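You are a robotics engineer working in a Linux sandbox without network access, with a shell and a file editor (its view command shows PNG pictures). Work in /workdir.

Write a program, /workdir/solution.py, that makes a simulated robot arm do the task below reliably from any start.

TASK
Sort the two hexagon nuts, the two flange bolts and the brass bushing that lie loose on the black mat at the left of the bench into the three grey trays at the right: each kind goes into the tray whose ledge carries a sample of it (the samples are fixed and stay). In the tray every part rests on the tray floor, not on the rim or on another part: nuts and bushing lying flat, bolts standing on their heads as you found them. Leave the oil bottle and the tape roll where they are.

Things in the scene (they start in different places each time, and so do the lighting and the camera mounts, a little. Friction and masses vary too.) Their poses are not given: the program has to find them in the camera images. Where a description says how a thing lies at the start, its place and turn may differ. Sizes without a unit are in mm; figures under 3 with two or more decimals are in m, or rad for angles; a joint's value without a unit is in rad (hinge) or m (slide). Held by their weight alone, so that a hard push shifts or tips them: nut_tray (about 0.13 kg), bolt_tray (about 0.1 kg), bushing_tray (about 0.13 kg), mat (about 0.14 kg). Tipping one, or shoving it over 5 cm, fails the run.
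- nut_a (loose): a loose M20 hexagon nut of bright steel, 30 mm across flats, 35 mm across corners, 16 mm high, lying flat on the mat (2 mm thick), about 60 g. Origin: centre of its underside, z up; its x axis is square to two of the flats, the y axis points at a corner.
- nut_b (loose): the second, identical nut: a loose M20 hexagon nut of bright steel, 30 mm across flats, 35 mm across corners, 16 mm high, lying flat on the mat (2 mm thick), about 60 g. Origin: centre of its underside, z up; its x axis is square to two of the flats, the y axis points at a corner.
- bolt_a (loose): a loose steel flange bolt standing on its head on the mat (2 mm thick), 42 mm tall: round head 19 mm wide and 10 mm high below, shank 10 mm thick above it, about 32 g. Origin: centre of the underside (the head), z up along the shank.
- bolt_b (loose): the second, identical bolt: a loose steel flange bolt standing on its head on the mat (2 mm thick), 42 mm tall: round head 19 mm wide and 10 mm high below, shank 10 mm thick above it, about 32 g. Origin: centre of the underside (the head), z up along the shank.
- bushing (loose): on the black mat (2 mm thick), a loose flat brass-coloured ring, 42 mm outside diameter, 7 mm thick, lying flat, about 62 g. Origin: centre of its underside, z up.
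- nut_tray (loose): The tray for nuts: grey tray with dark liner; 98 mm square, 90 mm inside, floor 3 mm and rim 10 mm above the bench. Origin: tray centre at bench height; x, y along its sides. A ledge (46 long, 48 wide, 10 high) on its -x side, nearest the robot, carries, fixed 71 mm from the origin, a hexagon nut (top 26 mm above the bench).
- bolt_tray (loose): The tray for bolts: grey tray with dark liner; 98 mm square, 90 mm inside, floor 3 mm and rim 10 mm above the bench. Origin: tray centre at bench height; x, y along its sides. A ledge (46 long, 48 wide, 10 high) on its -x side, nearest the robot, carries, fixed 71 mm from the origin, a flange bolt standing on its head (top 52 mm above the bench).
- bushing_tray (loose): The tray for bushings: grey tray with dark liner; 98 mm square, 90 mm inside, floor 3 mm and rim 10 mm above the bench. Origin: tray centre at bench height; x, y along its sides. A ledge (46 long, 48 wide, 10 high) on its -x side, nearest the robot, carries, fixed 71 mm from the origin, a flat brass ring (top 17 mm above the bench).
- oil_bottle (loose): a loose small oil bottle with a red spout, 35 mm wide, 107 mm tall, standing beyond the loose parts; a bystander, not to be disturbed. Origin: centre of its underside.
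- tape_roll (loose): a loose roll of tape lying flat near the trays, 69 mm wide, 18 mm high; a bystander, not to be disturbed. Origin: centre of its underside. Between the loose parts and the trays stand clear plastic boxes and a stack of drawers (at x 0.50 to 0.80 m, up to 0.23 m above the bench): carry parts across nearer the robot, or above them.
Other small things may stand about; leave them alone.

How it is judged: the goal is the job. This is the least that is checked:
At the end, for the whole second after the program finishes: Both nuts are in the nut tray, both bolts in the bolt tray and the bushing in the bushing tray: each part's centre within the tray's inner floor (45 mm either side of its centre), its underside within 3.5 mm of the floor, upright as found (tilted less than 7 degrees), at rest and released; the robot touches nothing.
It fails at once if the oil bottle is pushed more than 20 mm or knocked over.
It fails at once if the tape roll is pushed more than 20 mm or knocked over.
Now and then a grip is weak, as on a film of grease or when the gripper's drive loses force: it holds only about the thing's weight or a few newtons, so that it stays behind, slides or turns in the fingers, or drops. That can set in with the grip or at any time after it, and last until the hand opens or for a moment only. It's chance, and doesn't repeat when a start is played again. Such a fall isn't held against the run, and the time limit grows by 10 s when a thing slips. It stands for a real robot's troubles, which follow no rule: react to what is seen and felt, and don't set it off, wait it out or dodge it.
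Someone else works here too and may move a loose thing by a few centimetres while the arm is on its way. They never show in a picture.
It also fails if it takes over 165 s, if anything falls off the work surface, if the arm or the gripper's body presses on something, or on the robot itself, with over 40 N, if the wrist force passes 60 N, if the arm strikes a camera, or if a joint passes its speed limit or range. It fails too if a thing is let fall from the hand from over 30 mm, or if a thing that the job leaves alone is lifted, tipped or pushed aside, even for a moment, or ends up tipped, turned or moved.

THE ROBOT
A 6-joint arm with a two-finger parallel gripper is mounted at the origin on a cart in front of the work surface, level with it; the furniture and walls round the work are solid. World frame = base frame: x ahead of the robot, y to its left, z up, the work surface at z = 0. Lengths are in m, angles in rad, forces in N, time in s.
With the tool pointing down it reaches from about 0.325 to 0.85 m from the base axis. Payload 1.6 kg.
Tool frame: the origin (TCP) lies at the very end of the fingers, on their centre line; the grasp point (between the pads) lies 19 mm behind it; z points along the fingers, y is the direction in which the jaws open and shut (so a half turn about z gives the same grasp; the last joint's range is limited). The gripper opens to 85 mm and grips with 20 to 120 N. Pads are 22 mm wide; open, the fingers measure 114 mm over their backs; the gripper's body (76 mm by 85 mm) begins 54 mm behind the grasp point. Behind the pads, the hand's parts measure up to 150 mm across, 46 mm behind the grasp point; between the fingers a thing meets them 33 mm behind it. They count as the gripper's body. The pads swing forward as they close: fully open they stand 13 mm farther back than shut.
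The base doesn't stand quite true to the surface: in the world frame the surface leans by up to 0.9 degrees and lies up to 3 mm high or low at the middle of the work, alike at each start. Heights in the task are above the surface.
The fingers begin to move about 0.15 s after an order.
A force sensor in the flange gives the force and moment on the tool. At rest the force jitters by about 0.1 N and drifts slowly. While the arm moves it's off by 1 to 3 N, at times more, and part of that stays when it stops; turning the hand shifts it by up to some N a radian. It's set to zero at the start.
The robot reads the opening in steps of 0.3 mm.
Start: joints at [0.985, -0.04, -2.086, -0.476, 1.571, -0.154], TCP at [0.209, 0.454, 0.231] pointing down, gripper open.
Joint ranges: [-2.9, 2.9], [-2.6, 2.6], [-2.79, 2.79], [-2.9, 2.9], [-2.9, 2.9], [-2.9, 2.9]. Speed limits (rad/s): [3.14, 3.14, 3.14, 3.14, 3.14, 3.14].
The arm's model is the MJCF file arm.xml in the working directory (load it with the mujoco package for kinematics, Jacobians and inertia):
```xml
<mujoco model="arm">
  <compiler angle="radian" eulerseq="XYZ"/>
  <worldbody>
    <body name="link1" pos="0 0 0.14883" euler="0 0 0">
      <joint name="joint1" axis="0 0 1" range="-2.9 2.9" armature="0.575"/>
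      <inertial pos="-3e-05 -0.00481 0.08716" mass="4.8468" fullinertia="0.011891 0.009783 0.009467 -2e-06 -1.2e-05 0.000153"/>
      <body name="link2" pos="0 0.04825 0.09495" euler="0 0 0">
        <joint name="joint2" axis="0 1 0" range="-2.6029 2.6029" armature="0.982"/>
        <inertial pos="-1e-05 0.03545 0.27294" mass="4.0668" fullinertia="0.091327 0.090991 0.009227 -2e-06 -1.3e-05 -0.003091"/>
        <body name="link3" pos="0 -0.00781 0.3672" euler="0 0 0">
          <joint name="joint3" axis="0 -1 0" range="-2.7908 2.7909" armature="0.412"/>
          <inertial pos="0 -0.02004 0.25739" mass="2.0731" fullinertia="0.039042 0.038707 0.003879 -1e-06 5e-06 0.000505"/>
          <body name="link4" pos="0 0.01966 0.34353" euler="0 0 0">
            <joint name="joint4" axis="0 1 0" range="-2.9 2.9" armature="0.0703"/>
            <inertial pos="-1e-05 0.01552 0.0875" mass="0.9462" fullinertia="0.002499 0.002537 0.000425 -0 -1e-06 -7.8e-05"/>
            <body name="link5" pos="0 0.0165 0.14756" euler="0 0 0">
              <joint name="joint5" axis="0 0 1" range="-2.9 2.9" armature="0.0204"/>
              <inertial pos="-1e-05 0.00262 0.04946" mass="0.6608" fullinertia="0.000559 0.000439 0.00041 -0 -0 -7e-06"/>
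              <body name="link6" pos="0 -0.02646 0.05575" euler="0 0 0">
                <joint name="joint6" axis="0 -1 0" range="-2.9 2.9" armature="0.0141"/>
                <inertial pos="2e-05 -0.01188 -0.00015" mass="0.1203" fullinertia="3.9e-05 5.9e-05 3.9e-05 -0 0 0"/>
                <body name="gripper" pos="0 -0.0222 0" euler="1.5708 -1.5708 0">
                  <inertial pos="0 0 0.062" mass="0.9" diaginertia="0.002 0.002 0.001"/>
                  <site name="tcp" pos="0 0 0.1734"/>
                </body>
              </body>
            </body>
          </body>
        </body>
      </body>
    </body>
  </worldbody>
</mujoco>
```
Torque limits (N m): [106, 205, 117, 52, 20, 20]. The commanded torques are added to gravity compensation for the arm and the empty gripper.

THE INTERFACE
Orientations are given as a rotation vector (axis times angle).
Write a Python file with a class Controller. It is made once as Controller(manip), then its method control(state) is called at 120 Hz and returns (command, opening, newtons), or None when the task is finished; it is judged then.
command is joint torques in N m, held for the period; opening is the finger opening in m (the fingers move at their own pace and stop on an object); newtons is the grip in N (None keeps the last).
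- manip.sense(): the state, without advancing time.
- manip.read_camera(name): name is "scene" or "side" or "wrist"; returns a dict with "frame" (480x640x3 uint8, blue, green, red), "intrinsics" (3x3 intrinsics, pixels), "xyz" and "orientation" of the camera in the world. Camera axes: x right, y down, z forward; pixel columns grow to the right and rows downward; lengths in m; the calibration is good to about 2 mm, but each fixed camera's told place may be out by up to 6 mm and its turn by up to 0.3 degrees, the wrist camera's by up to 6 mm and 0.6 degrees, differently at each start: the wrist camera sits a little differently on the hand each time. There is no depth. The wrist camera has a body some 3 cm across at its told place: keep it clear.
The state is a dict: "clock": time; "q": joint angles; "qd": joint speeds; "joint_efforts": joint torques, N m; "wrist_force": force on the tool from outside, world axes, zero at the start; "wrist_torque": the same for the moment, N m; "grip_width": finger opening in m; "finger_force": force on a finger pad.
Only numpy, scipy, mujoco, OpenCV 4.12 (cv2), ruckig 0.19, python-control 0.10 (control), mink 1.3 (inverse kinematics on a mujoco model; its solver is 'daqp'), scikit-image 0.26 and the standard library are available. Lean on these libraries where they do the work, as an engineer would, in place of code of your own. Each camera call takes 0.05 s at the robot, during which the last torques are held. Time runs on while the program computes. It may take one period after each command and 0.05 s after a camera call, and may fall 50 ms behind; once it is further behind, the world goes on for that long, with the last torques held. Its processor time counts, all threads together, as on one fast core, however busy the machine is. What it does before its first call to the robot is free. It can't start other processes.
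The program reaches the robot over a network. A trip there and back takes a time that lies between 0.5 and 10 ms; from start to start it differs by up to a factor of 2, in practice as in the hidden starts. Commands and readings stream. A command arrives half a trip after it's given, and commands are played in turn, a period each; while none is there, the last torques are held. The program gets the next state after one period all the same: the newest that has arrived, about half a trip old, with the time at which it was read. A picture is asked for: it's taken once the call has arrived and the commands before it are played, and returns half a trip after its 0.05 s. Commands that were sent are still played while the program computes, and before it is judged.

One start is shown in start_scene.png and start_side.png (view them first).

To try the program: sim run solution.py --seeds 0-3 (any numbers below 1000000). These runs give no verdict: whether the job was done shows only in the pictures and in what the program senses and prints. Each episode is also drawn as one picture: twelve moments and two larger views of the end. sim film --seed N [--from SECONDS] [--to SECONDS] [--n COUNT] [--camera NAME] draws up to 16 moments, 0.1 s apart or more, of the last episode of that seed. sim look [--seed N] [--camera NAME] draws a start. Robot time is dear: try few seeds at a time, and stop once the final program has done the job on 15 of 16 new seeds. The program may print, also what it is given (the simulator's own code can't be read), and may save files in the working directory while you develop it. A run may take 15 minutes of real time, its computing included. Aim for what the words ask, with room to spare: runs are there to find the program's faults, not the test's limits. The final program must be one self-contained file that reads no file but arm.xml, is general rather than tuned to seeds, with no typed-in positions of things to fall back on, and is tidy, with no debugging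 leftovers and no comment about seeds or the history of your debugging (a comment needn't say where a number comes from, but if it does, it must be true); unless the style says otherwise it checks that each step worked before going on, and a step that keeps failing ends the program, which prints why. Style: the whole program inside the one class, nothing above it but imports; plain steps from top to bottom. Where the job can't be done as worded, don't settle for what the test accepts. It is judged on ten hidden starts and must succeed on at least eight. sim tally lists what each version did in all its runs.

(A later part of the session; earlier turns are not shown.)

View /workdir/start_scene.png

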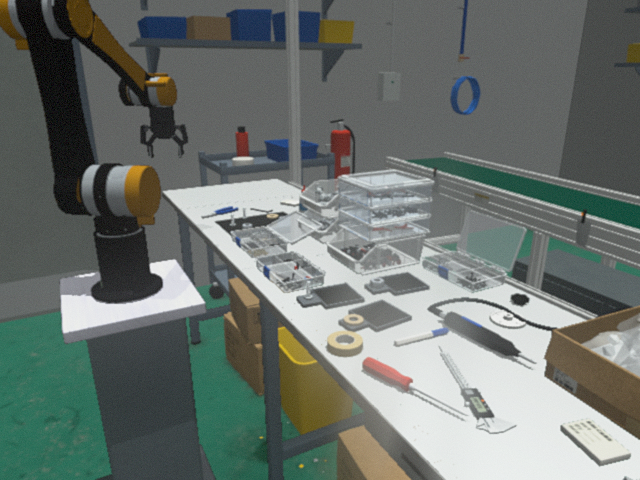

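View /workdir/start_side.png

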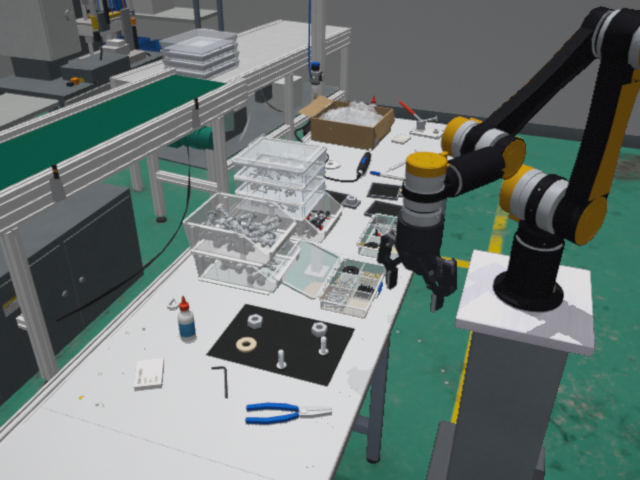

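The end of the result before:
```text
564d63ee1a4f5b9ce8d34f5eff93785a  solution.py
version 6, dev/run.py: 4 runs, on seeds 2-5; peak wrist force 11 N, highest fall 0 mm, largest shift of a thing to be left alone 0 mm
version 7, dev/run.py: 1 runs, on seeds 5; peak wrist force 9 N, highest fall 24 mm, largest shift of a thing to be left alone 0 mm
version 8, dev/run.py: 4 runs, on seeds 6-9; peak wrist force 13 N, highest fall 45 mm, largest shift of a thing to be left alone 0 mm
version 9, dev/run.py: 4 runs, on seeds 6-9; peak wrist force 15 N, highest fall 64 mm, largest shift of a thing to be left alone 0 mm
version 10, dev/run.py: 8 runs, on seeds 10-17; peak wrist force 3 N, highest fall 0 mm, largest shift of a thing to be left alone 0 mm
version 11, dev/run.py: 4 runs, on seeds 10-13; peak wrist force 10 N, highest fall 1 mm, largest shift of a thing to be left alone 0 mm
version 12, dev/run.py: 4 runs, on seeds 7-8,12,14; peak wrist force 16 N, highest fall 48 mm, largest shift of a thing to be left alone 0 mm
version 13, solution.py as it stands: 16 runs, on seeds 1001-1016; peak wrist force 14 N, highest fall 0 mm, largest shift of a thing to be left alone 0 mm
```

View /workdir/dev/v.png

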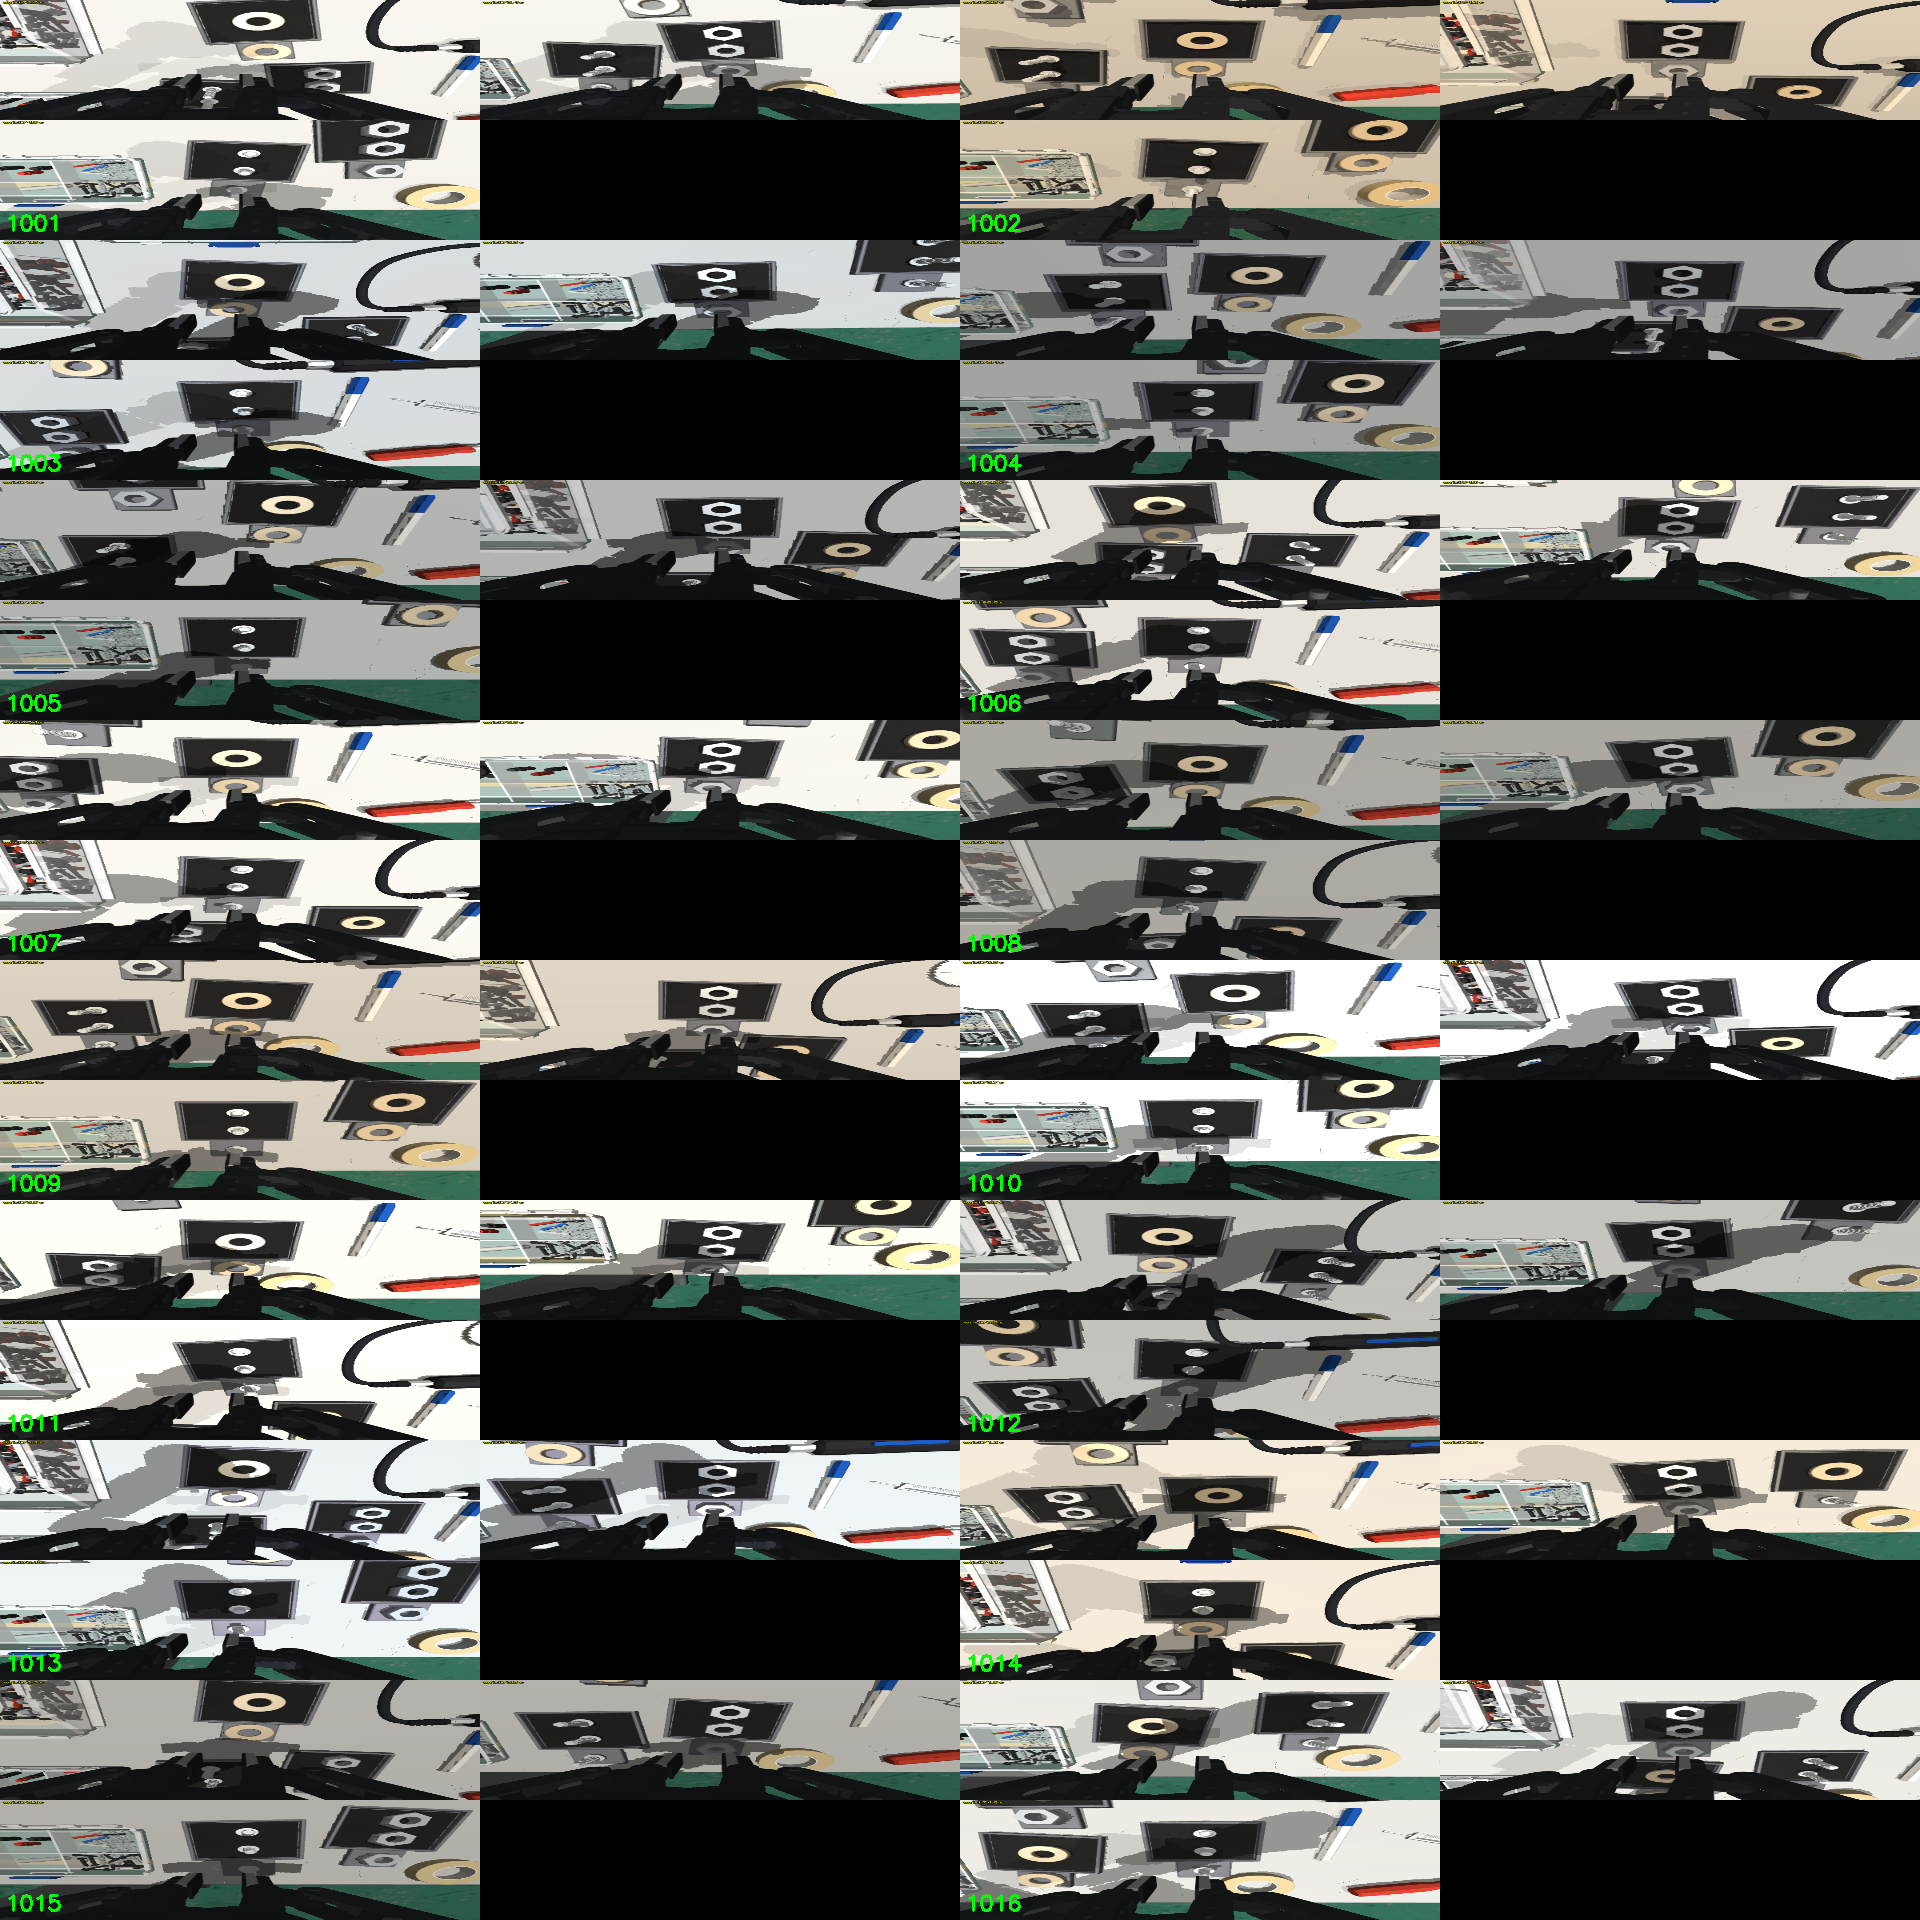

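```bash
cd /workdir; python3 - <<'E'
import glob,cv2,numpy as np
ims=[]
for s in range(1001,1017):
    im=cv2.imread(sorted(glob.glob(f'pics/part_*_{s}.png'))[-1]); h,w=im.shape[0]//2,im.shape[1]//2
    r=np.hstack([x[:int(h*.75),int(w*.28):int(w*.75)] for x in (im[:h,:w],im[:h,w:],im[h:,:w])]); r=cv2.resize(r,(630,252),interpolation=cv2.INTER_AREA)
    cv2.putText(r,str(s),(5,20),0,.7,(0,200,0),2); ims.append(r)
ims+=[ims[0]*0]*2
cv2.imwrite('dev/v.png',np.vstack([np.hstack(ims[i:i+3]) for i in range(0,18,3)]))
E
```

View /workdir/dev/v.png

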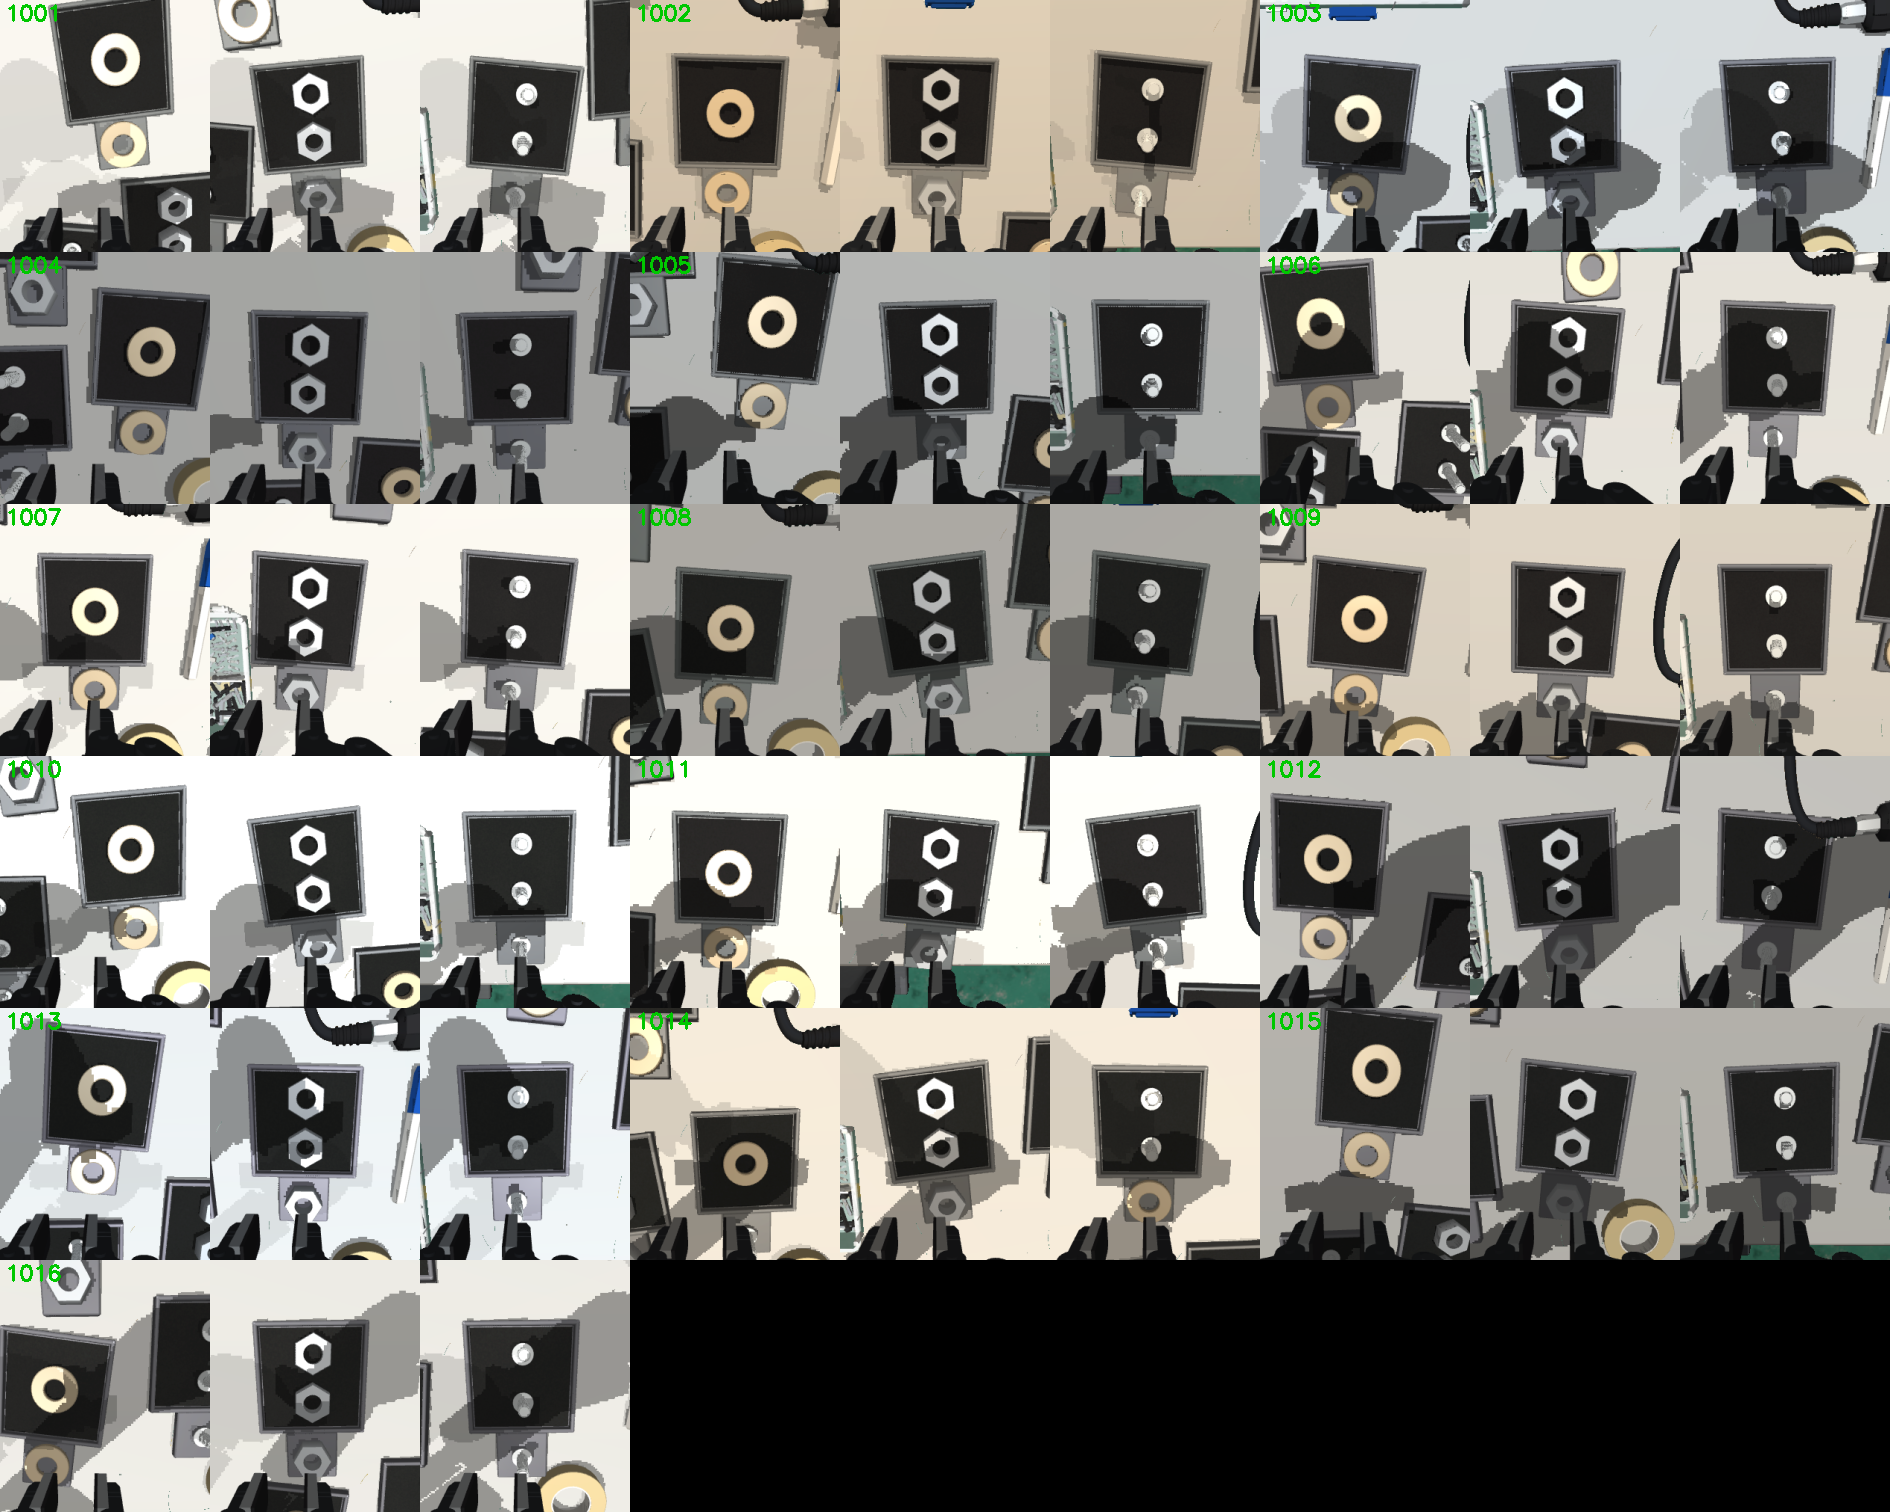

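```bash
cd /workdir; mkdir -p dev/sv; for s in $(seq 1001 1016); do f=$(sim film --seed $s --from 10.8 --to 11.7 --n 4 --camera wrist | sed 's/picture: //'); cp $f dev/sv/$s.png; done
python3 - <<'E'
import cv2,numpy as np,sys
sys.path.insert(0,'dev'); from m import sheet
ims=[]
for s in range(1001,1017):
    im=cv2.imread(f'dev/sv/{s}.png'); h,w=im.shape[0]//2,im.shape[1]//2
    T=[im[:h,:w],im[:h,w:],im[h:,:w],im[h:,w:]]; d=[cv2.absdiff(T[i],T[i+1]).mean() for i in range(3)]
    k=int(np.argmin(d)); f=cv2.resize(T[max(k,1)],(640,480),interpolation=cv2.INTER_CUBIC); cv2.imwrite(f'dev/sv/f{s}.png',f); ims.append(f[:360,150:520]); print(s,im.shape,np.round(d,1))
sheet(ims,4,'dev/v.png',1.2)
E
```

View /workdir/dev/v.png

```text
1001 (900, 1200, 3) [17.8  0.9 26.7]
1002 (900, 1200, 3) [19.6  0.2 21.1]
1003 (900, 1200, 3) [51.9 18.1  0.1]
1004 (900, 1200, 3) [23.   1.5  7.3]
1005 (900, 1200, 3) [ 3.3  2.2 27.8]
1006 (900, 1200, 3) [30.5  2.1 18.1]
1007 (900, 1200, 3) [23.4  1.5 37.1]
1008 (900, 1200, 3) [ 8.5  0.1 18.2]
1009 (900, 1200, 3) [28.7  2.3  9.6]
1010 (900, 1200, 3) [22.9  0.2 30.5]
1011 (900, 1200, 3) [ 4.3  2.6 43.8]
1012 (900, 1200, 3) [ 9.3  0.2 20.9]
1013 (900, 1200, 3) [20.5  0.1 30.7]
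1014 (900, 1200, 3) [12.6  2.5 43. ]
1015 (900, 1200, 3) [14.3  0.9 14.1]
1016 (900, 1200, 3) [ 3.9 10.9 49.3]
```

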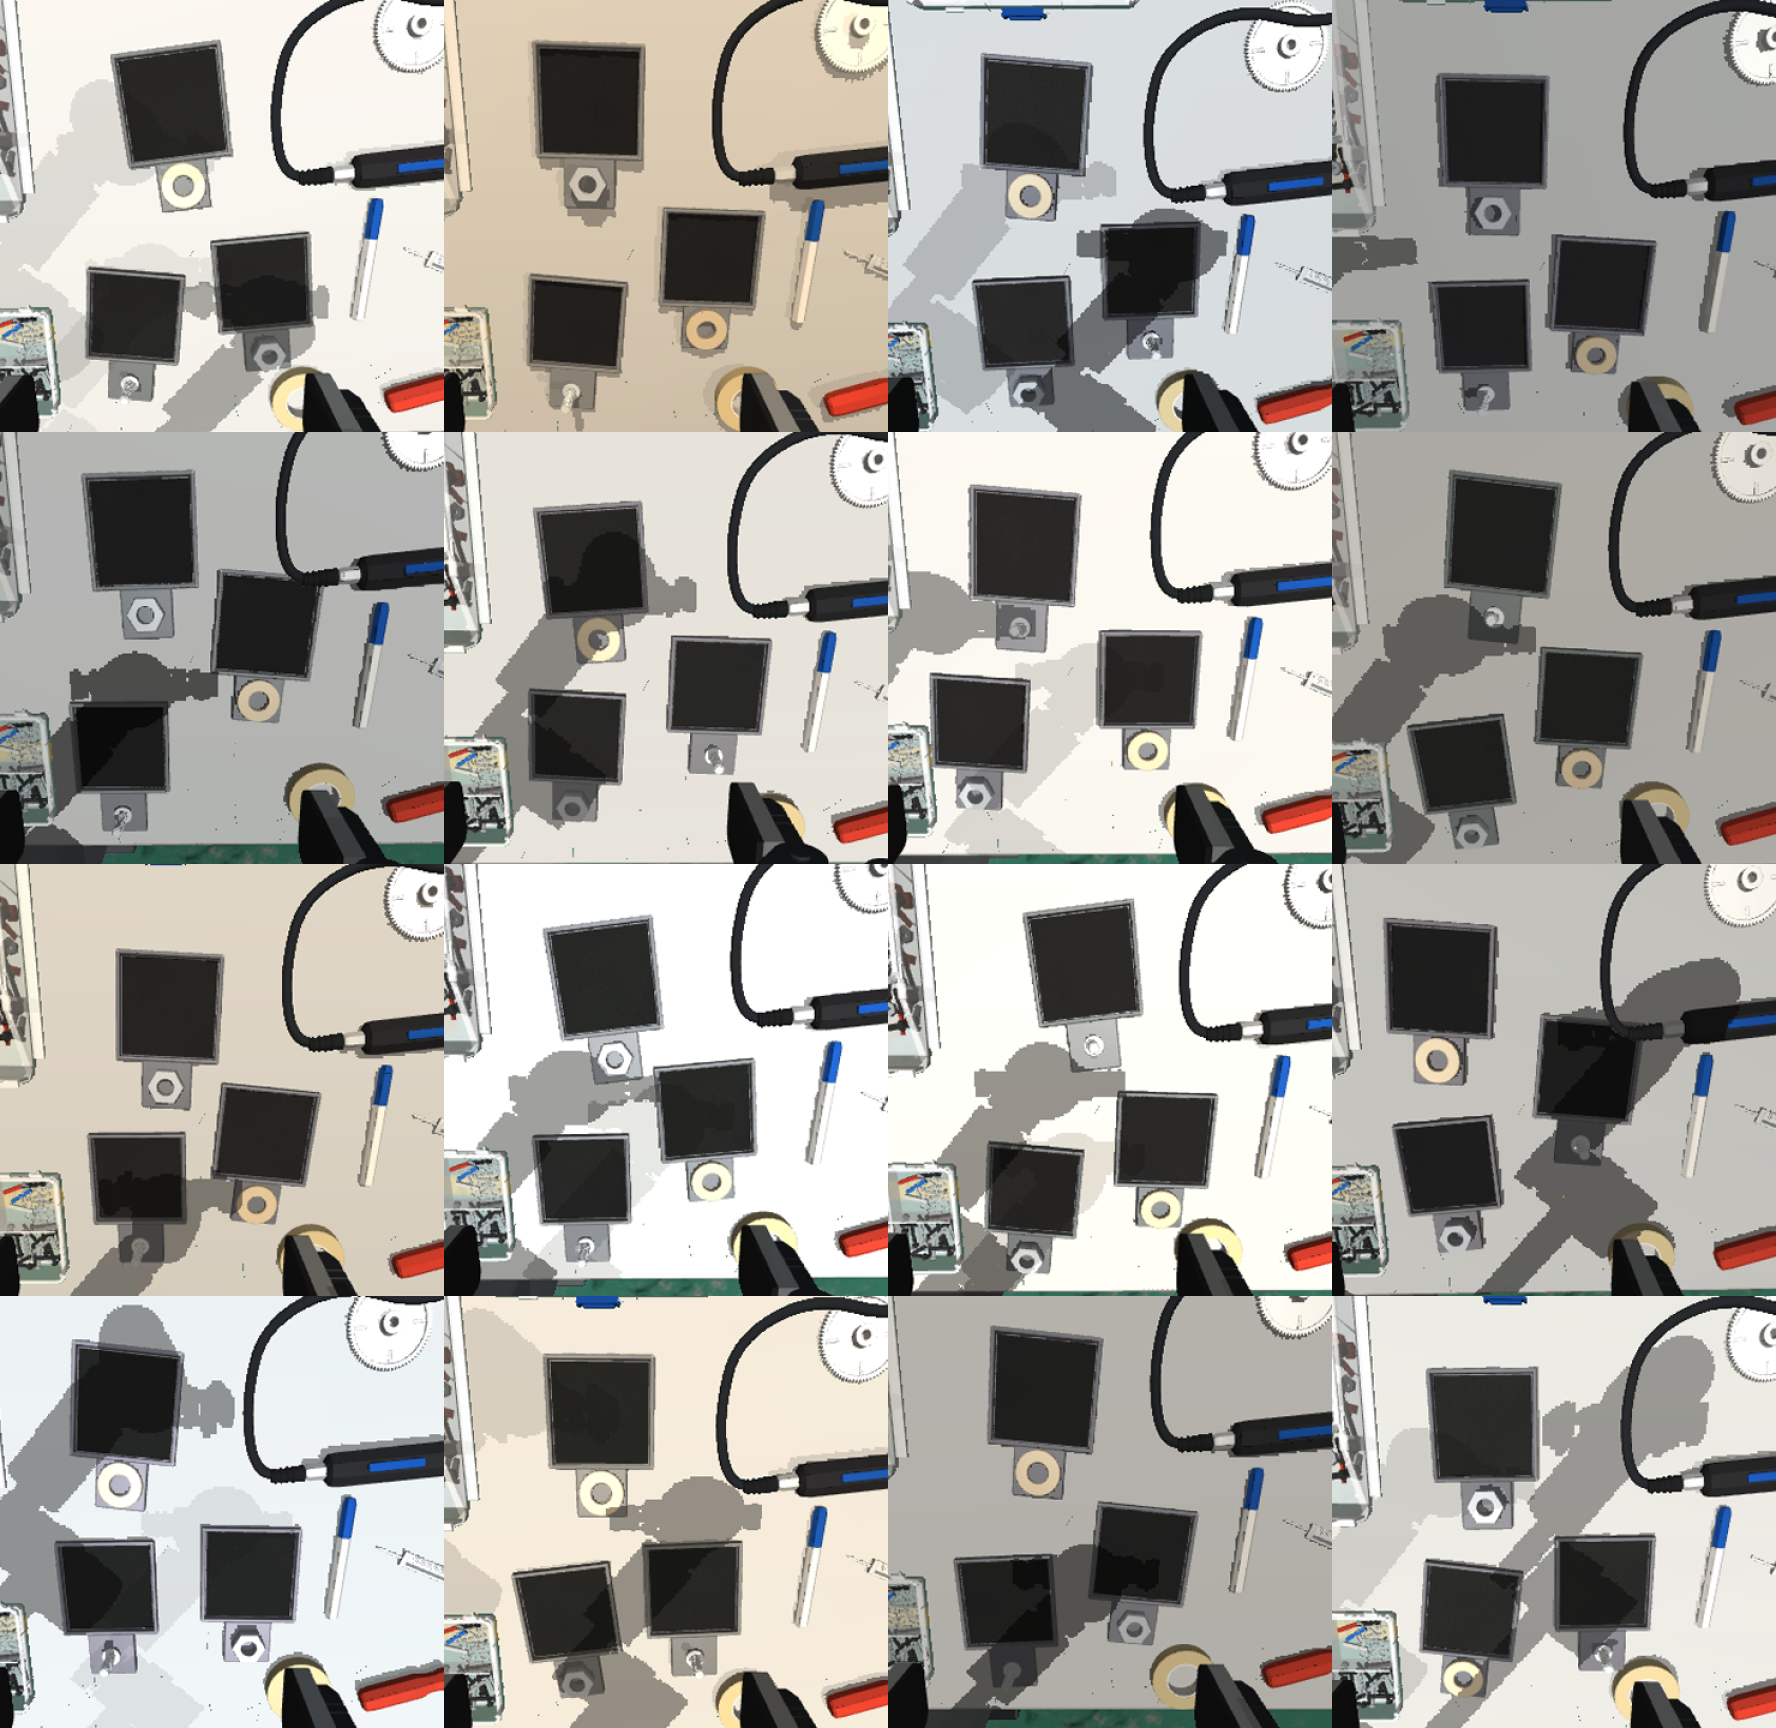

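```bash
cd /workdir; cat > dev/cls.py <<'E'
import sys,glob,pickle,itertools; sys.path[:0]=['.','dev']
from solution import *
np.set_printoptions(precision=2,suppress=True,linewidth=170)
def V(v,fr): return Record(**{**v,'frame':fr,'log_blue_red':np.log(np.float32(fr[...,::2])+60)})
def cases():
    for f in sorted(glob.glob('dev/r_*.pkl')):
        try: D=pickle.load(open(f,'rb'))
        except Exception: continue
        v=D['views'][9]; fr=v['frame'] if v['frame'].ndim==3 else cv2.imdecode(v['frame'],1)
        yield f[4:-4],D,V(v,fr)
    D=pickle.load(open('dev/r_92747.pkl','rb'))
    for s in range(1001,1017): yield s,D,V(D['views'][9],cv2.GaussianBlur(cv2.imread(f'dev/sv/f{s}.png'),(0,0),.5))
if __name__=='__main__':
  for n,D,view in cases():
    c=Controller(None); c.mount,c.mat=D['mount'],D['mat']
    T=[c.find(view,'tray',t['xy'],.07,lift=0) for t in sorted(D['trays'].values(),key=lambda t:t['xy'][0])]
    S=np.array([[c.find(view,k,c.sample_place(t),.005,lift=.01).score for t in T] for k in c.COUNT])
    r=sorted((S[[0,1,2],p].sum(),p) for p in itertools.permutations(range(3)))
    y=[]
    for t in T:
        p=c.sample_place(t); a=c.top_view(view,view.log_blue_red,p-.015,t.z+.017,31,.001).mean((0,1)); y.append(a[1]-a[0])
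    print(n,r[-1][1],'%.2f'%(r[-1][0]-r[-2][0]),*S,'warm',np.array(y))
E
python3 dev/cls.py
```

```text
r_105593 (0, 2, 1) 0.33 [0.51 0.26 0.29] [0.32 0.2  0.47] [0.32 0.4  0.33] warm [0.13 0.02 0.01]
r_109804 (0, 2, 1) 0.27 [0.43 0.24 0.27] [0.29 0.18 0.49] [0.33 0.4  0.42] warm [ 0.09 -0.   -0.01]
r_114013 (0, 2, 1) 0.43 [0.51 0.27 0.3 ] [0.32 0.23 0.53] [0.35 0.56 0.41] warm [ 0.08 -0.04 -0.03]
r_118104 (0, 2, 1) 0.26 [0.46 0.26 0.29] [0.33 0.16 0.57] [0.38 0.44 0.46] warm [ 0.08 -0.02 -0.03]
r_119593 (1, 0, 2) 0.29 [0.3  0.48 0.27] [0.49 0.32 0.19] [0.24 0.31 0.39] warm [0.03 0.1  0.02]
r_123856 (0, 1, 2) 0.33 [0.49 0.3  0.27] [0.34 0.47 0.18] [0.36 0.22 0.49] warm [ 0.1 -0.  -0. ]
r_92747 (0, 2, 1) 0.31 [0.49 0.27 0.33] [0.29 0.19 0.52] [0.4  0.48 0.42] warm [ 0.1  -0.02 -0.02]
r_93988 (1, 2, 0) 0.39 [0.26 0.51 0.28] [0.19 0.31 0.5 ] [0.54 0.4  0.44] warm [-0.04  0.06 -0.02]
r_96282 (1, 0, 2) 0.41 [0.25 0.6  0.29] [0.41 0.35 0.17] [0.22 0.42 0.69] warm [-0.02  0.1  -0.02]
1001 (0, 1, 2) 0.21 [0.29 0.33 0.48] [0.16 0.43 0.28] [0.28 0.21 0.68] warm [ 0.01 -0.    0.07]
1002 (1, 2, 0) 0.31 [0.22 0.48 0.32] [0.17 0.35 0.52] [0.47 0.42 0.39] warm [0.12 0.29 0.1 ]
1003 (1, 0, 2) 0.08 [0.29 0.21 0.46] [0.4  0.16 0.31] [0.17 0.28 0.61] warm [-0.06 -0.06  0.09]
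1004 (1, 2, 0) 0.28 [0.2  0.5  0.32] [0.17 0.35 0.51] [0.32 0.32 0.38] warm [-0.03  0.13 -0.04]
1005 (0, 2, 1) 0.02 [0.23 0.43 0.31] [0.16 0.34 0.45] [0.26 0.47 0.39] warm [-0.03  0.12 -0.03]
1006 (1, 0, 2) 0.06 [0.24 0.27 0.46] [0.4  0.15 0.29] [0.24 0.3  0.55] warm [0.   0.01 0.14]
1007 (1, 0, 2) 0.21 [0.29 0.46 0.34] [0.41 0.36 0.25] [0.21 0.41 0.52] warm [-0.01  0.12 -0.01]
1008 (1, 0, 2) 0.27 [0.28 0.48 0.26] [0.41 0.35 0.19] [0.2  0.38 0.45] warm [-0.01  0.16 -0.  ]
1009 (1, 2, 0) 0.17 [0.25 0.45 0.3 ] [0.15 0.43 0.45] [0.47 0.37 0.42] warm [0.04 0.22 0.04]
1010 (1, 2, 0) 0.05 [0.23 0.44 0.3 ] [0.16 0.36 0.45] [0.24 0.4  0.43] warm [-0.02  0.06 -0.02]
1011 (1, 0, 2) 0.20 [0.26 0.46 0.32] [0.42 0.36 0.17] [0.28 0.33 0.4 ] warm [0.01 0.11 0.01]
1012 (2, 0, 1) 0.22 [0.29 0.26 0.48] [0.42 0.23 0.34] [0.21 0.5  0.5 ] warm [-0.01 -0.    0.15]
1013 (0, 1, 2) 0.03 [0.21 0.29 0.46] [0.19 0.44 0.33] [0.24 0.23 0.51] warm [-0.05 -0.03  0.01]
1014 (1, 0, 2) 0.18 [0.27 0.24 0.43] [0.38 0.17 0.31] [0.15 0.23 0.62] warm [0.05 0.06 0.11]
1015 (2, 1, 0) 0.05 [0.25 0.25 0.48] [0.16 0.45 0.28] [0.51 0.24 0.7 ] warm [ 0.   -0.01  0.15]
1016 (0, 2, 1) 0.17 [0.5  0.2  0.34] [0.3  0.16 0.46] [0.3  0.29 0.41] warm [ 0.12 -0.01 -0.01]
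```

```bash
cd /workdir; cp solution.py dev/v13.py; PYTHONPATH=dev python3 - <<'E'
from ed import *
span("        scores = np.array([[self.find","        self.stations.append((self.pose, view))",'''        for kind in ("bushing", "nut"):  # the bolt's tray is the one left: its outline also fits their holes
            scores = [self.find(view, kind, self.sample_place(tray), 0.005, self.TRAY_RIM).score for tray in trays]
            second, best = np.argsort(scores)[-2:]
            if scores[best] < scores[second] + 0.05:
                raise self.Failed(f"no ledge clearly carries the {kind} sample")
            self.trays[kind] = trays.pop(best)
        self.trays["bolt"] = trays.pop()
''')
rep("least_squares, linear_sum_assignment","least_squares")
rep("""        for _ in range(2):
            best = self.match(view, name, best.xy, 0.003, self.bench(best.xy) + lift, yaws, max(0.8 * pixel, coarse / 2), allowed)""","""        fine = max(0.8 * pixel, coarse / 2)
        for _ in range(2):
            best = self.match(view, name, best.xy, 0.003, self.bench(best.xy) + lift, yaws, fine, allowed)""")
save()
E
cat > dev/cls2.py <<'E'
import sys; sys.path[:0]=['.','dev']
from cls import *
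for n,D,view in cases():
    c=Controller(None); c.mount,c.mat=D['mount'],D['mat']; c.tray_hints=np.array([t['xy'] for t in D['trays'].values()])
    def look():
        yield; return view
    c.look=look; c.travel=lambda p: iter(()); list(c.find_trays()); print(n,sorted(c.trays,key=lambda k:c.trays[k].xy[0]))
E
python3 dev/cls2.py; awk 'length>120' solution.py; md5sum solution.py
```

```text
r_105593 ['bushing', 'bolt', 'nut']
r_109804 ['bushing', 'bolt', 'nut']
r_114013 ['bushing', 'bolt', 'nut']
r_118104 ['bushing', 'bolt', 'nut']
r_119593 ['nut', 'bushing', 'bolt']
r_123856 ['bushing', 'nut', 'bolt']
r_92747 ['bushing', 'bolt', 'nut']
r_93988 ['bolt', 'bushing', 'nut']
r_96282 ['nut', 'bushing', 'bolt']
1001 ['bolt', 'nut', 'bushing']
1002 ['bolt', 'bushing', 'nut']
1003 ['nut', 'bolt', 'bushing']
1004 ['bolt', 'bushing', 'nut']
1005 ['bolt', 'bushing', 'nut']
1006 ['nut', 'bolt', 'bushing']
1007 ['nut', 'bushing', 'bolt']
1008 ['nut', 'bushing', 'bolt']
1009 ['bolt', 'bushing', 'nut']
1010 ['bolt', 'bushing', 'nut']
1011 ['nut', 'bushing', 'bolt']
1012 ['nut', 'bolt', 'bushing']
1013 ['bolt', 'nut', 'bushing']
1014 ['nut', 'bolt', 'bushing']
1015 ['bolt', 'nut', 'bushing']
1016 ['bushing', 'bolt', 'nut']
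3daa7b7a932505833c7a590215c26b06  solution.py
```

```bash
cd /workdir; sim run solution.py --seeds 2001-2004 | tee dev/f1.txt; grep -q "Giving up\|stopped" dev/f1.txt || sim run solution.py --seeds 2005-2008 | tee dev/f2.txt
```

```text
seed 2001: ran (76.01 s, 1.23 s of it while the program computed)
  peaks (forces smoothed over 0.04 s; joint_speed as a share of its limit): {'wrist_N': 10.28, 'joint_speed': 0.65}
  printed:
    All five parts were seen upright in their trays.
seed 2002: ran (76.9 s, 1.44 s of it while the program computed)
  peaks (forces smoothed over 0.04 s; joint_speed as a share of its limit): {'wrist_N': 6.47, 'joint_speed': 0.65}
  printed:
    All five parts were seen upright in their trays.
seed 2003: ran (88.34 s, 1.19 s of it while the program computed)
  peaks (forces smoothed over 0.04 s; joint_speed as a share of its limit): {'wrist_N': 5.75, 'joint_speed': 0.65}
  printed:
    40.1 s, sort_part: the nut slipped out of the fingers
    All five parts were seen upright in their trays.
seed 2004: ran (76.33 s, 0.85 s of it while the program computed)
  peaks (forces smoothed over 0.04 s; joint_speed as a share of its limit): {'wrist_N': 6.86, 'joint_speed': 0.65}; upsets: ['nut_tray was moved 35 mm at 12.1 s']
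  printed:
    All five parts were seen upright in their trays.
seed 2001 drawn, picture: /workdir/pics/film_57_2001.png
seed 2002 drawn, picture: /workdir/pics/film_57_2002.png
seed 2003 drawn, picture: /workdir/pics/film_57_2003.png
seed 2004 drawn, picture: /workdir/pics/film_57_2004.png
4 run
seed 2005: ran (76.23 s, 1.05 s of it while the program computed)
  peaks (forces smoothed over 0.04 s; joint_speed as a share of its limit): {'wrist_N': 6.9, 'joint_speed': 0.65}; upsets: ['nut_tray was moved 27 mm at 19.0 s']
  printed:
    All five parts were seen upright in their trays.
seed 2006: ran (75.31 s, 0.94 s of it while the program computed)
  peaks (forces smoothed over 0.04 s; joint_speed as a share of its limit): {'wrist_N': 7.49, 'joint_speed': 0.65}; upsets: ['nut_tray was moved 24 mm at 18.8 s']
  printed:
    All five parts were seen upright in their trays.
seed 2007: ran (77.81 s, 0.83 s of it while the program computed)
  peaks (forces smoothed over 0.04 s; joint_speed as a share of its limit): {'wrist_N': 5.51, 'joint_speed': 0.65}; upsets: ['nut_tray was moved 34 mm at 18.2 s']
  printed:
    All five parts were seen upright in their trays.
seed 2008: ran (75.26 s, 1.07 s of it while the program computed)
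  peaks (forces smoothed over 0.04 s; joint_speed as a share of its limit): {'wrist_N': 6.04, 'joint_speed': 0.65}
  printed:
    All five parts were seen upright in their trays.
seed 2005 drawn, picture: /workdir/pics/film_61_2005.png
seed 2006 drawn, picture: /workdir/pics/film_61_2006.png
seed 2007 drawn, picture: /workdir/pics/film_61_2007.png
seed 2008 drawn, picture: /workdir/pics/film_61_2008.png
4 run
```

```bash
cd /workdir; sim run solution.py --seeds 2009-2012 | tee dev/f3.txt; sim run solution.py --seeds 2013-2016 | tee dev/f4.txt
sed -i 's/t-3.9/t-3.7/' dev/ends.py; python3 dev/ends.py; python3 - <<'E'
import glob,cv2,numpy as np
ims=[]
for s in range(2001,2017):
    g=sorted(glob.glob(f'pics/part_*_{s}.png'))
    if not g: continue
    im=cv2.imread(g[-1]); h,w=im.shape[0]//2,im.shape[1]//2
    r=np.hstack([x[:int(h*.75),int(w*.28):int(w*.75)] for x in (im[:h,:w],im[:h,w:],im[h:,:w])]); r=cv2.resize(r,(630,252),interpolation=cv2.INTER_AREA)
    cv2.putText(r,str(s),(5,20),0,.7,(0,200,0),2); ims.append(r)
ims+=[ims[0]*0]*(18-len(ims))
cv2.imwrite('dev/v.png',np.vstack([np.hstack(ims[i:i+3]) for i in range(0,18,3)]))
E
sim tally | tail -2; md5sum solution.py
```

View /workdir/dev/v.png

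```text
seed 2009: ran (75.44 s, 1.17 s of it while the program computed)
  peaks (forces smoothed over 0.04 s; joint_speed as a share of its limit): {'wrist_N': 6.5, 'joint_speed': 0.66}; upsets: ['nut_tray was moved 31 mm at 12.3 s']
  printed:
    All five parts were seen upright in their trays.
seed 2010: ran (74.61 s, 1.22 s of it while the program computed)
  peaks (forces smoothed over 0.04 s; joint_speed as a share of its limit): {'wrist_N': 6.53, 'joint_speed': 0.65}
  printed:
    All five parts were seen upright in their trays.
seed 2011: ran (78.18 s, 2.1 s of it while the program computed)
  peaks (forces smoothed over 0.04 s; joint_speed as a share of its limit): {'wrist_N': 9.37, 'joint_speed': 0.65}; upsets: ['nut_tray was moved 30 mm at 20.4 s']
  printed:
    All five parts were seen upright in their trays.
seed 2012: ran (74.26 s, 0.7 s of it while the program computed)
  peaks (forces smoothed over 0.04 s; joint_speed as a share of its limit): {'wrist_N': 7.2, 'joint_speed': 0.65}
  printed:
    All five parts were seen upright in their trays.
seed 2009 drawn, picture: /workdir/pics/film_65_2009.png
seed 2010 drawn, picture: /workdir/pics/film_65_2010.png
seed 2011 drawn, picture: /workdir/pics/film_65_2011.png
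seed 2012 drawn, picture: /workdir/pics/film_65_2012.png
4 run
seed 2013: ran (86.67 s, 2.62 s of it while the program computed)
  peaks (forces smoothed over 0.04 s; joint_speed as a share of its limit): {'wrist_N': 6.81, 'joint_speed': 0.65}; upsets: ['nut_tray was moved 24 mm at 26.6 s']
  printed:
    16.9 s, sort_part: the bushing slipped out of the fingers
    20.9 s, sort_part: the bushing slipped out of the fingers
    All five parts were seen upright in their trays.
seed 2014: ran (75.11 s, 1.01 s of it while the program computed)
  peaks (forces smoothed over 0.04 s; joint_speed as a share of its limit): {'wrist_N': 6.19, 'joint_speed': 0.66}; upsets: ['nut_tray was moved 28 mm at 18.1 s']
  printed:
    All five parts were seen upright in their trays.
seed 2015: ran (78.21 s, 1.09 s of it while the program computed)
  peaks (forces smoothed over 0.04 s; joint_speed as a share of its limit): {'wrist_N': 14.47, 'joint_speed': 0.65}; upsets: ['nut_tray was moved 31 mm at 18.2 s']
  printed:
    All five parts were seen upright in their trays.
seed 2016: ran (84.22 s, 1.32 s of it while the program computed)
  peaks (forces smoothed over 0.04 s; joint_speed as a share of its limit): {'wrist_N': 6.55, 'joint_speed': 0.65}; upsets: ['nut_tray was moved 34 mm at 27.5 s']
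  printed:
    16.9 s, sort_part: the bushing slipped out of the fingers
    21.2 s, sort_part: the bushing slipped out of the fingers
    All five parts were seen upright in their trays.
seed 2013 drawn, picture: /workdir/pics/film_69_2013.png
seed 2014 drawn, picture: /workdir/pics/film_69_2014.png
seed 2015 drawn, picture: /workdir/pics/film_69_2015.png
seed 2016 drawn, picture: /workdir/pics/film_69_2016.png
4 run
version 13, solution.py: 16 runs, on seeds 1001-1016; peak wrist force 14 N, highest fall 0 mm, largest shift of a thing to be left alone 0 mm
version 14, solution.py as it stands: 16 runs, on seeds 2001-2016; peak wrist force 14 N, highest fall 0 mm, largest shift of a thing to be left alone 0 mm
3daa7b7a932505833c7a590215c26b06  solution.py
```

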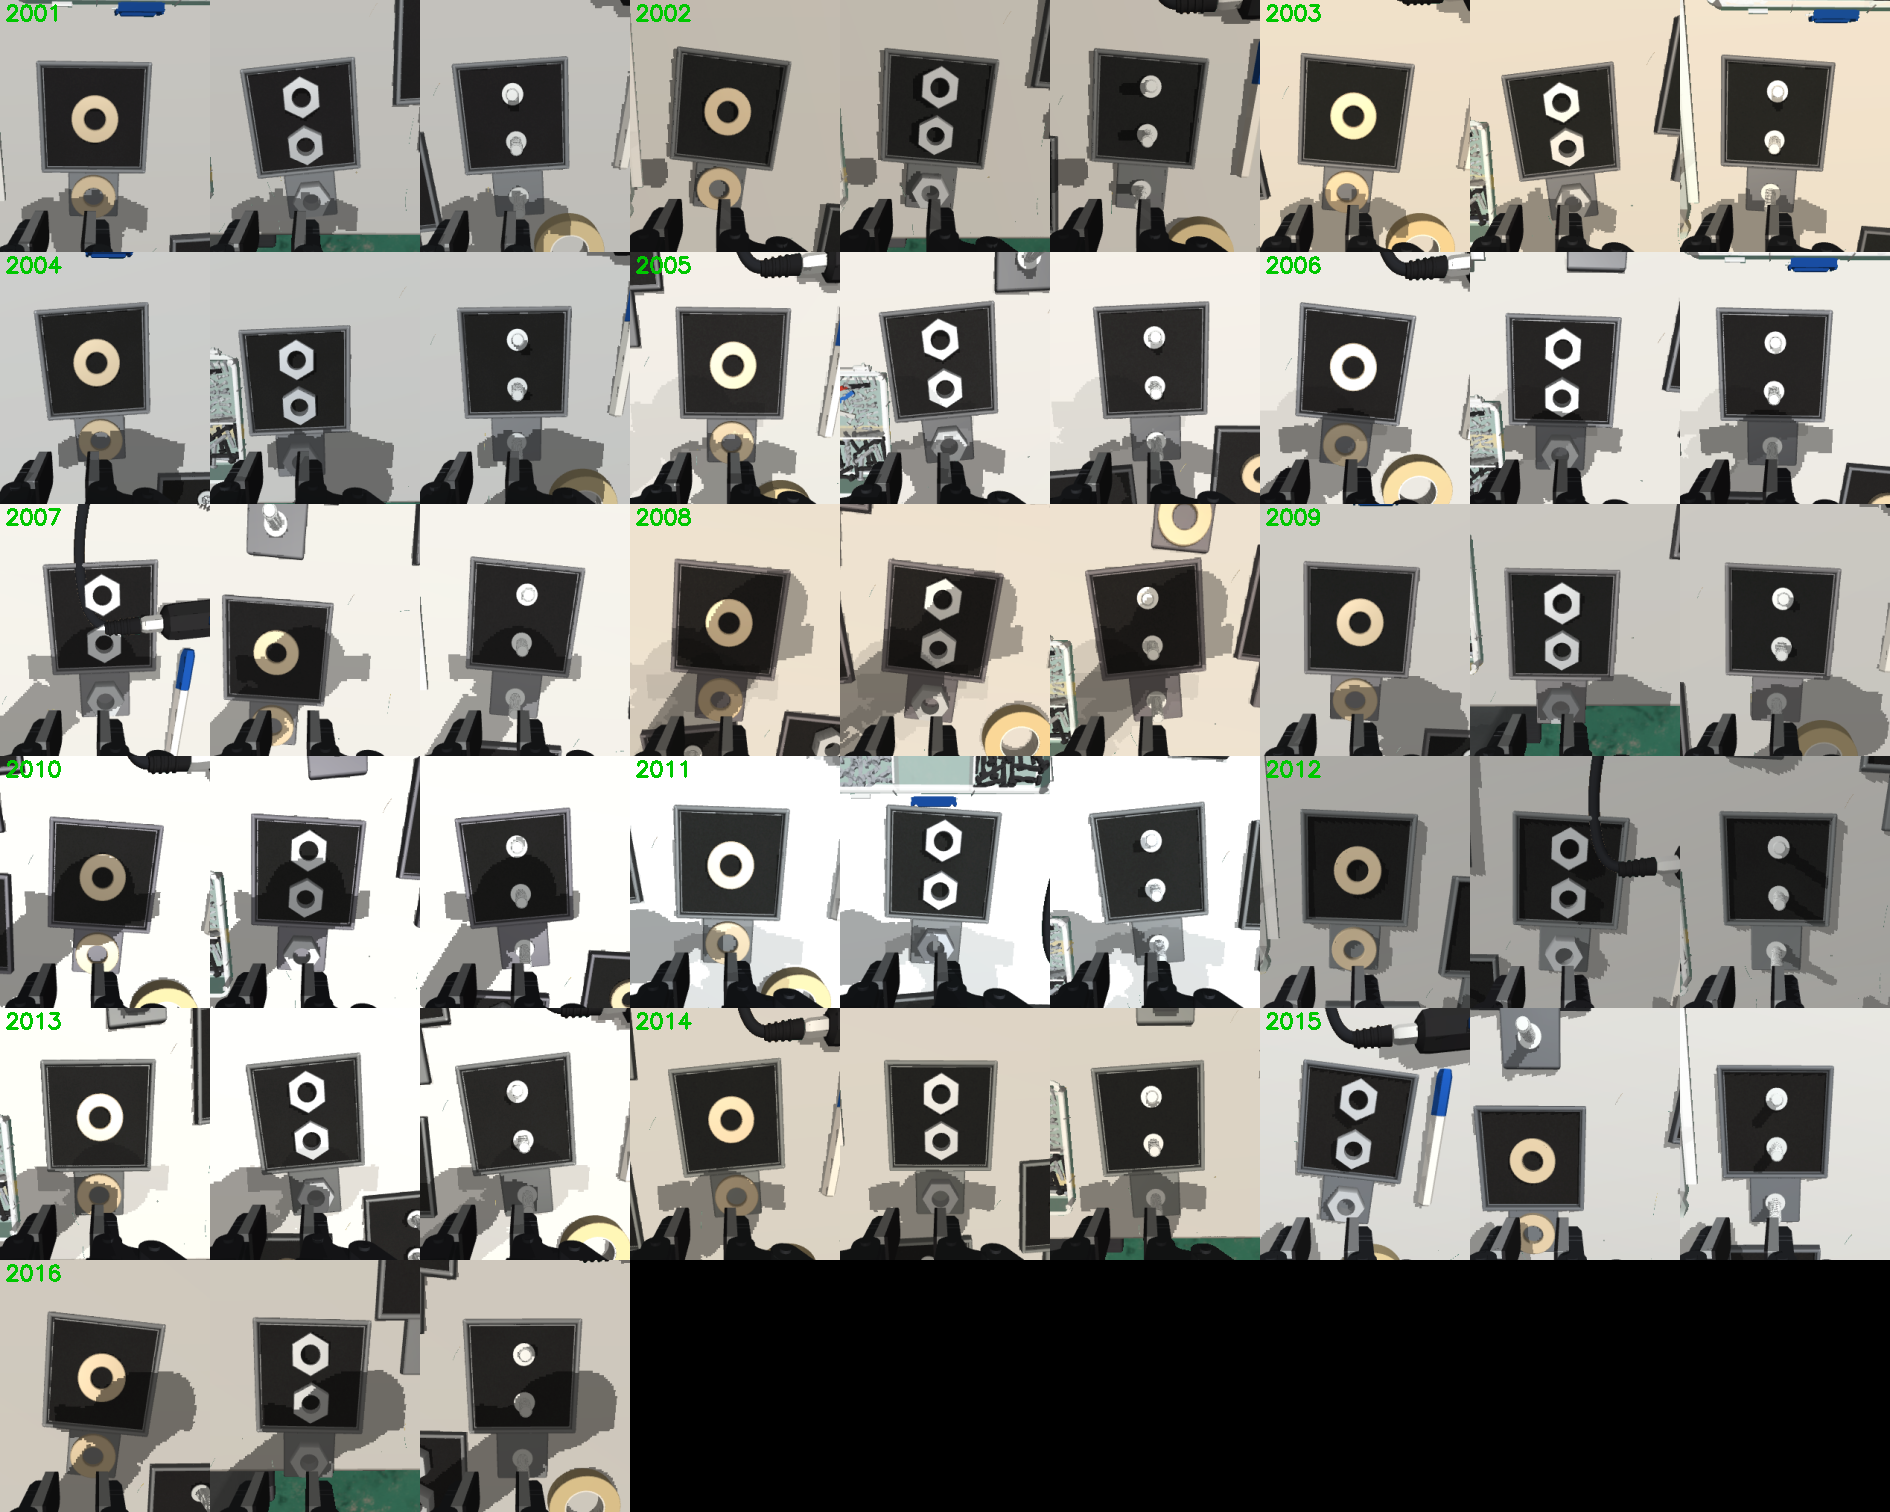

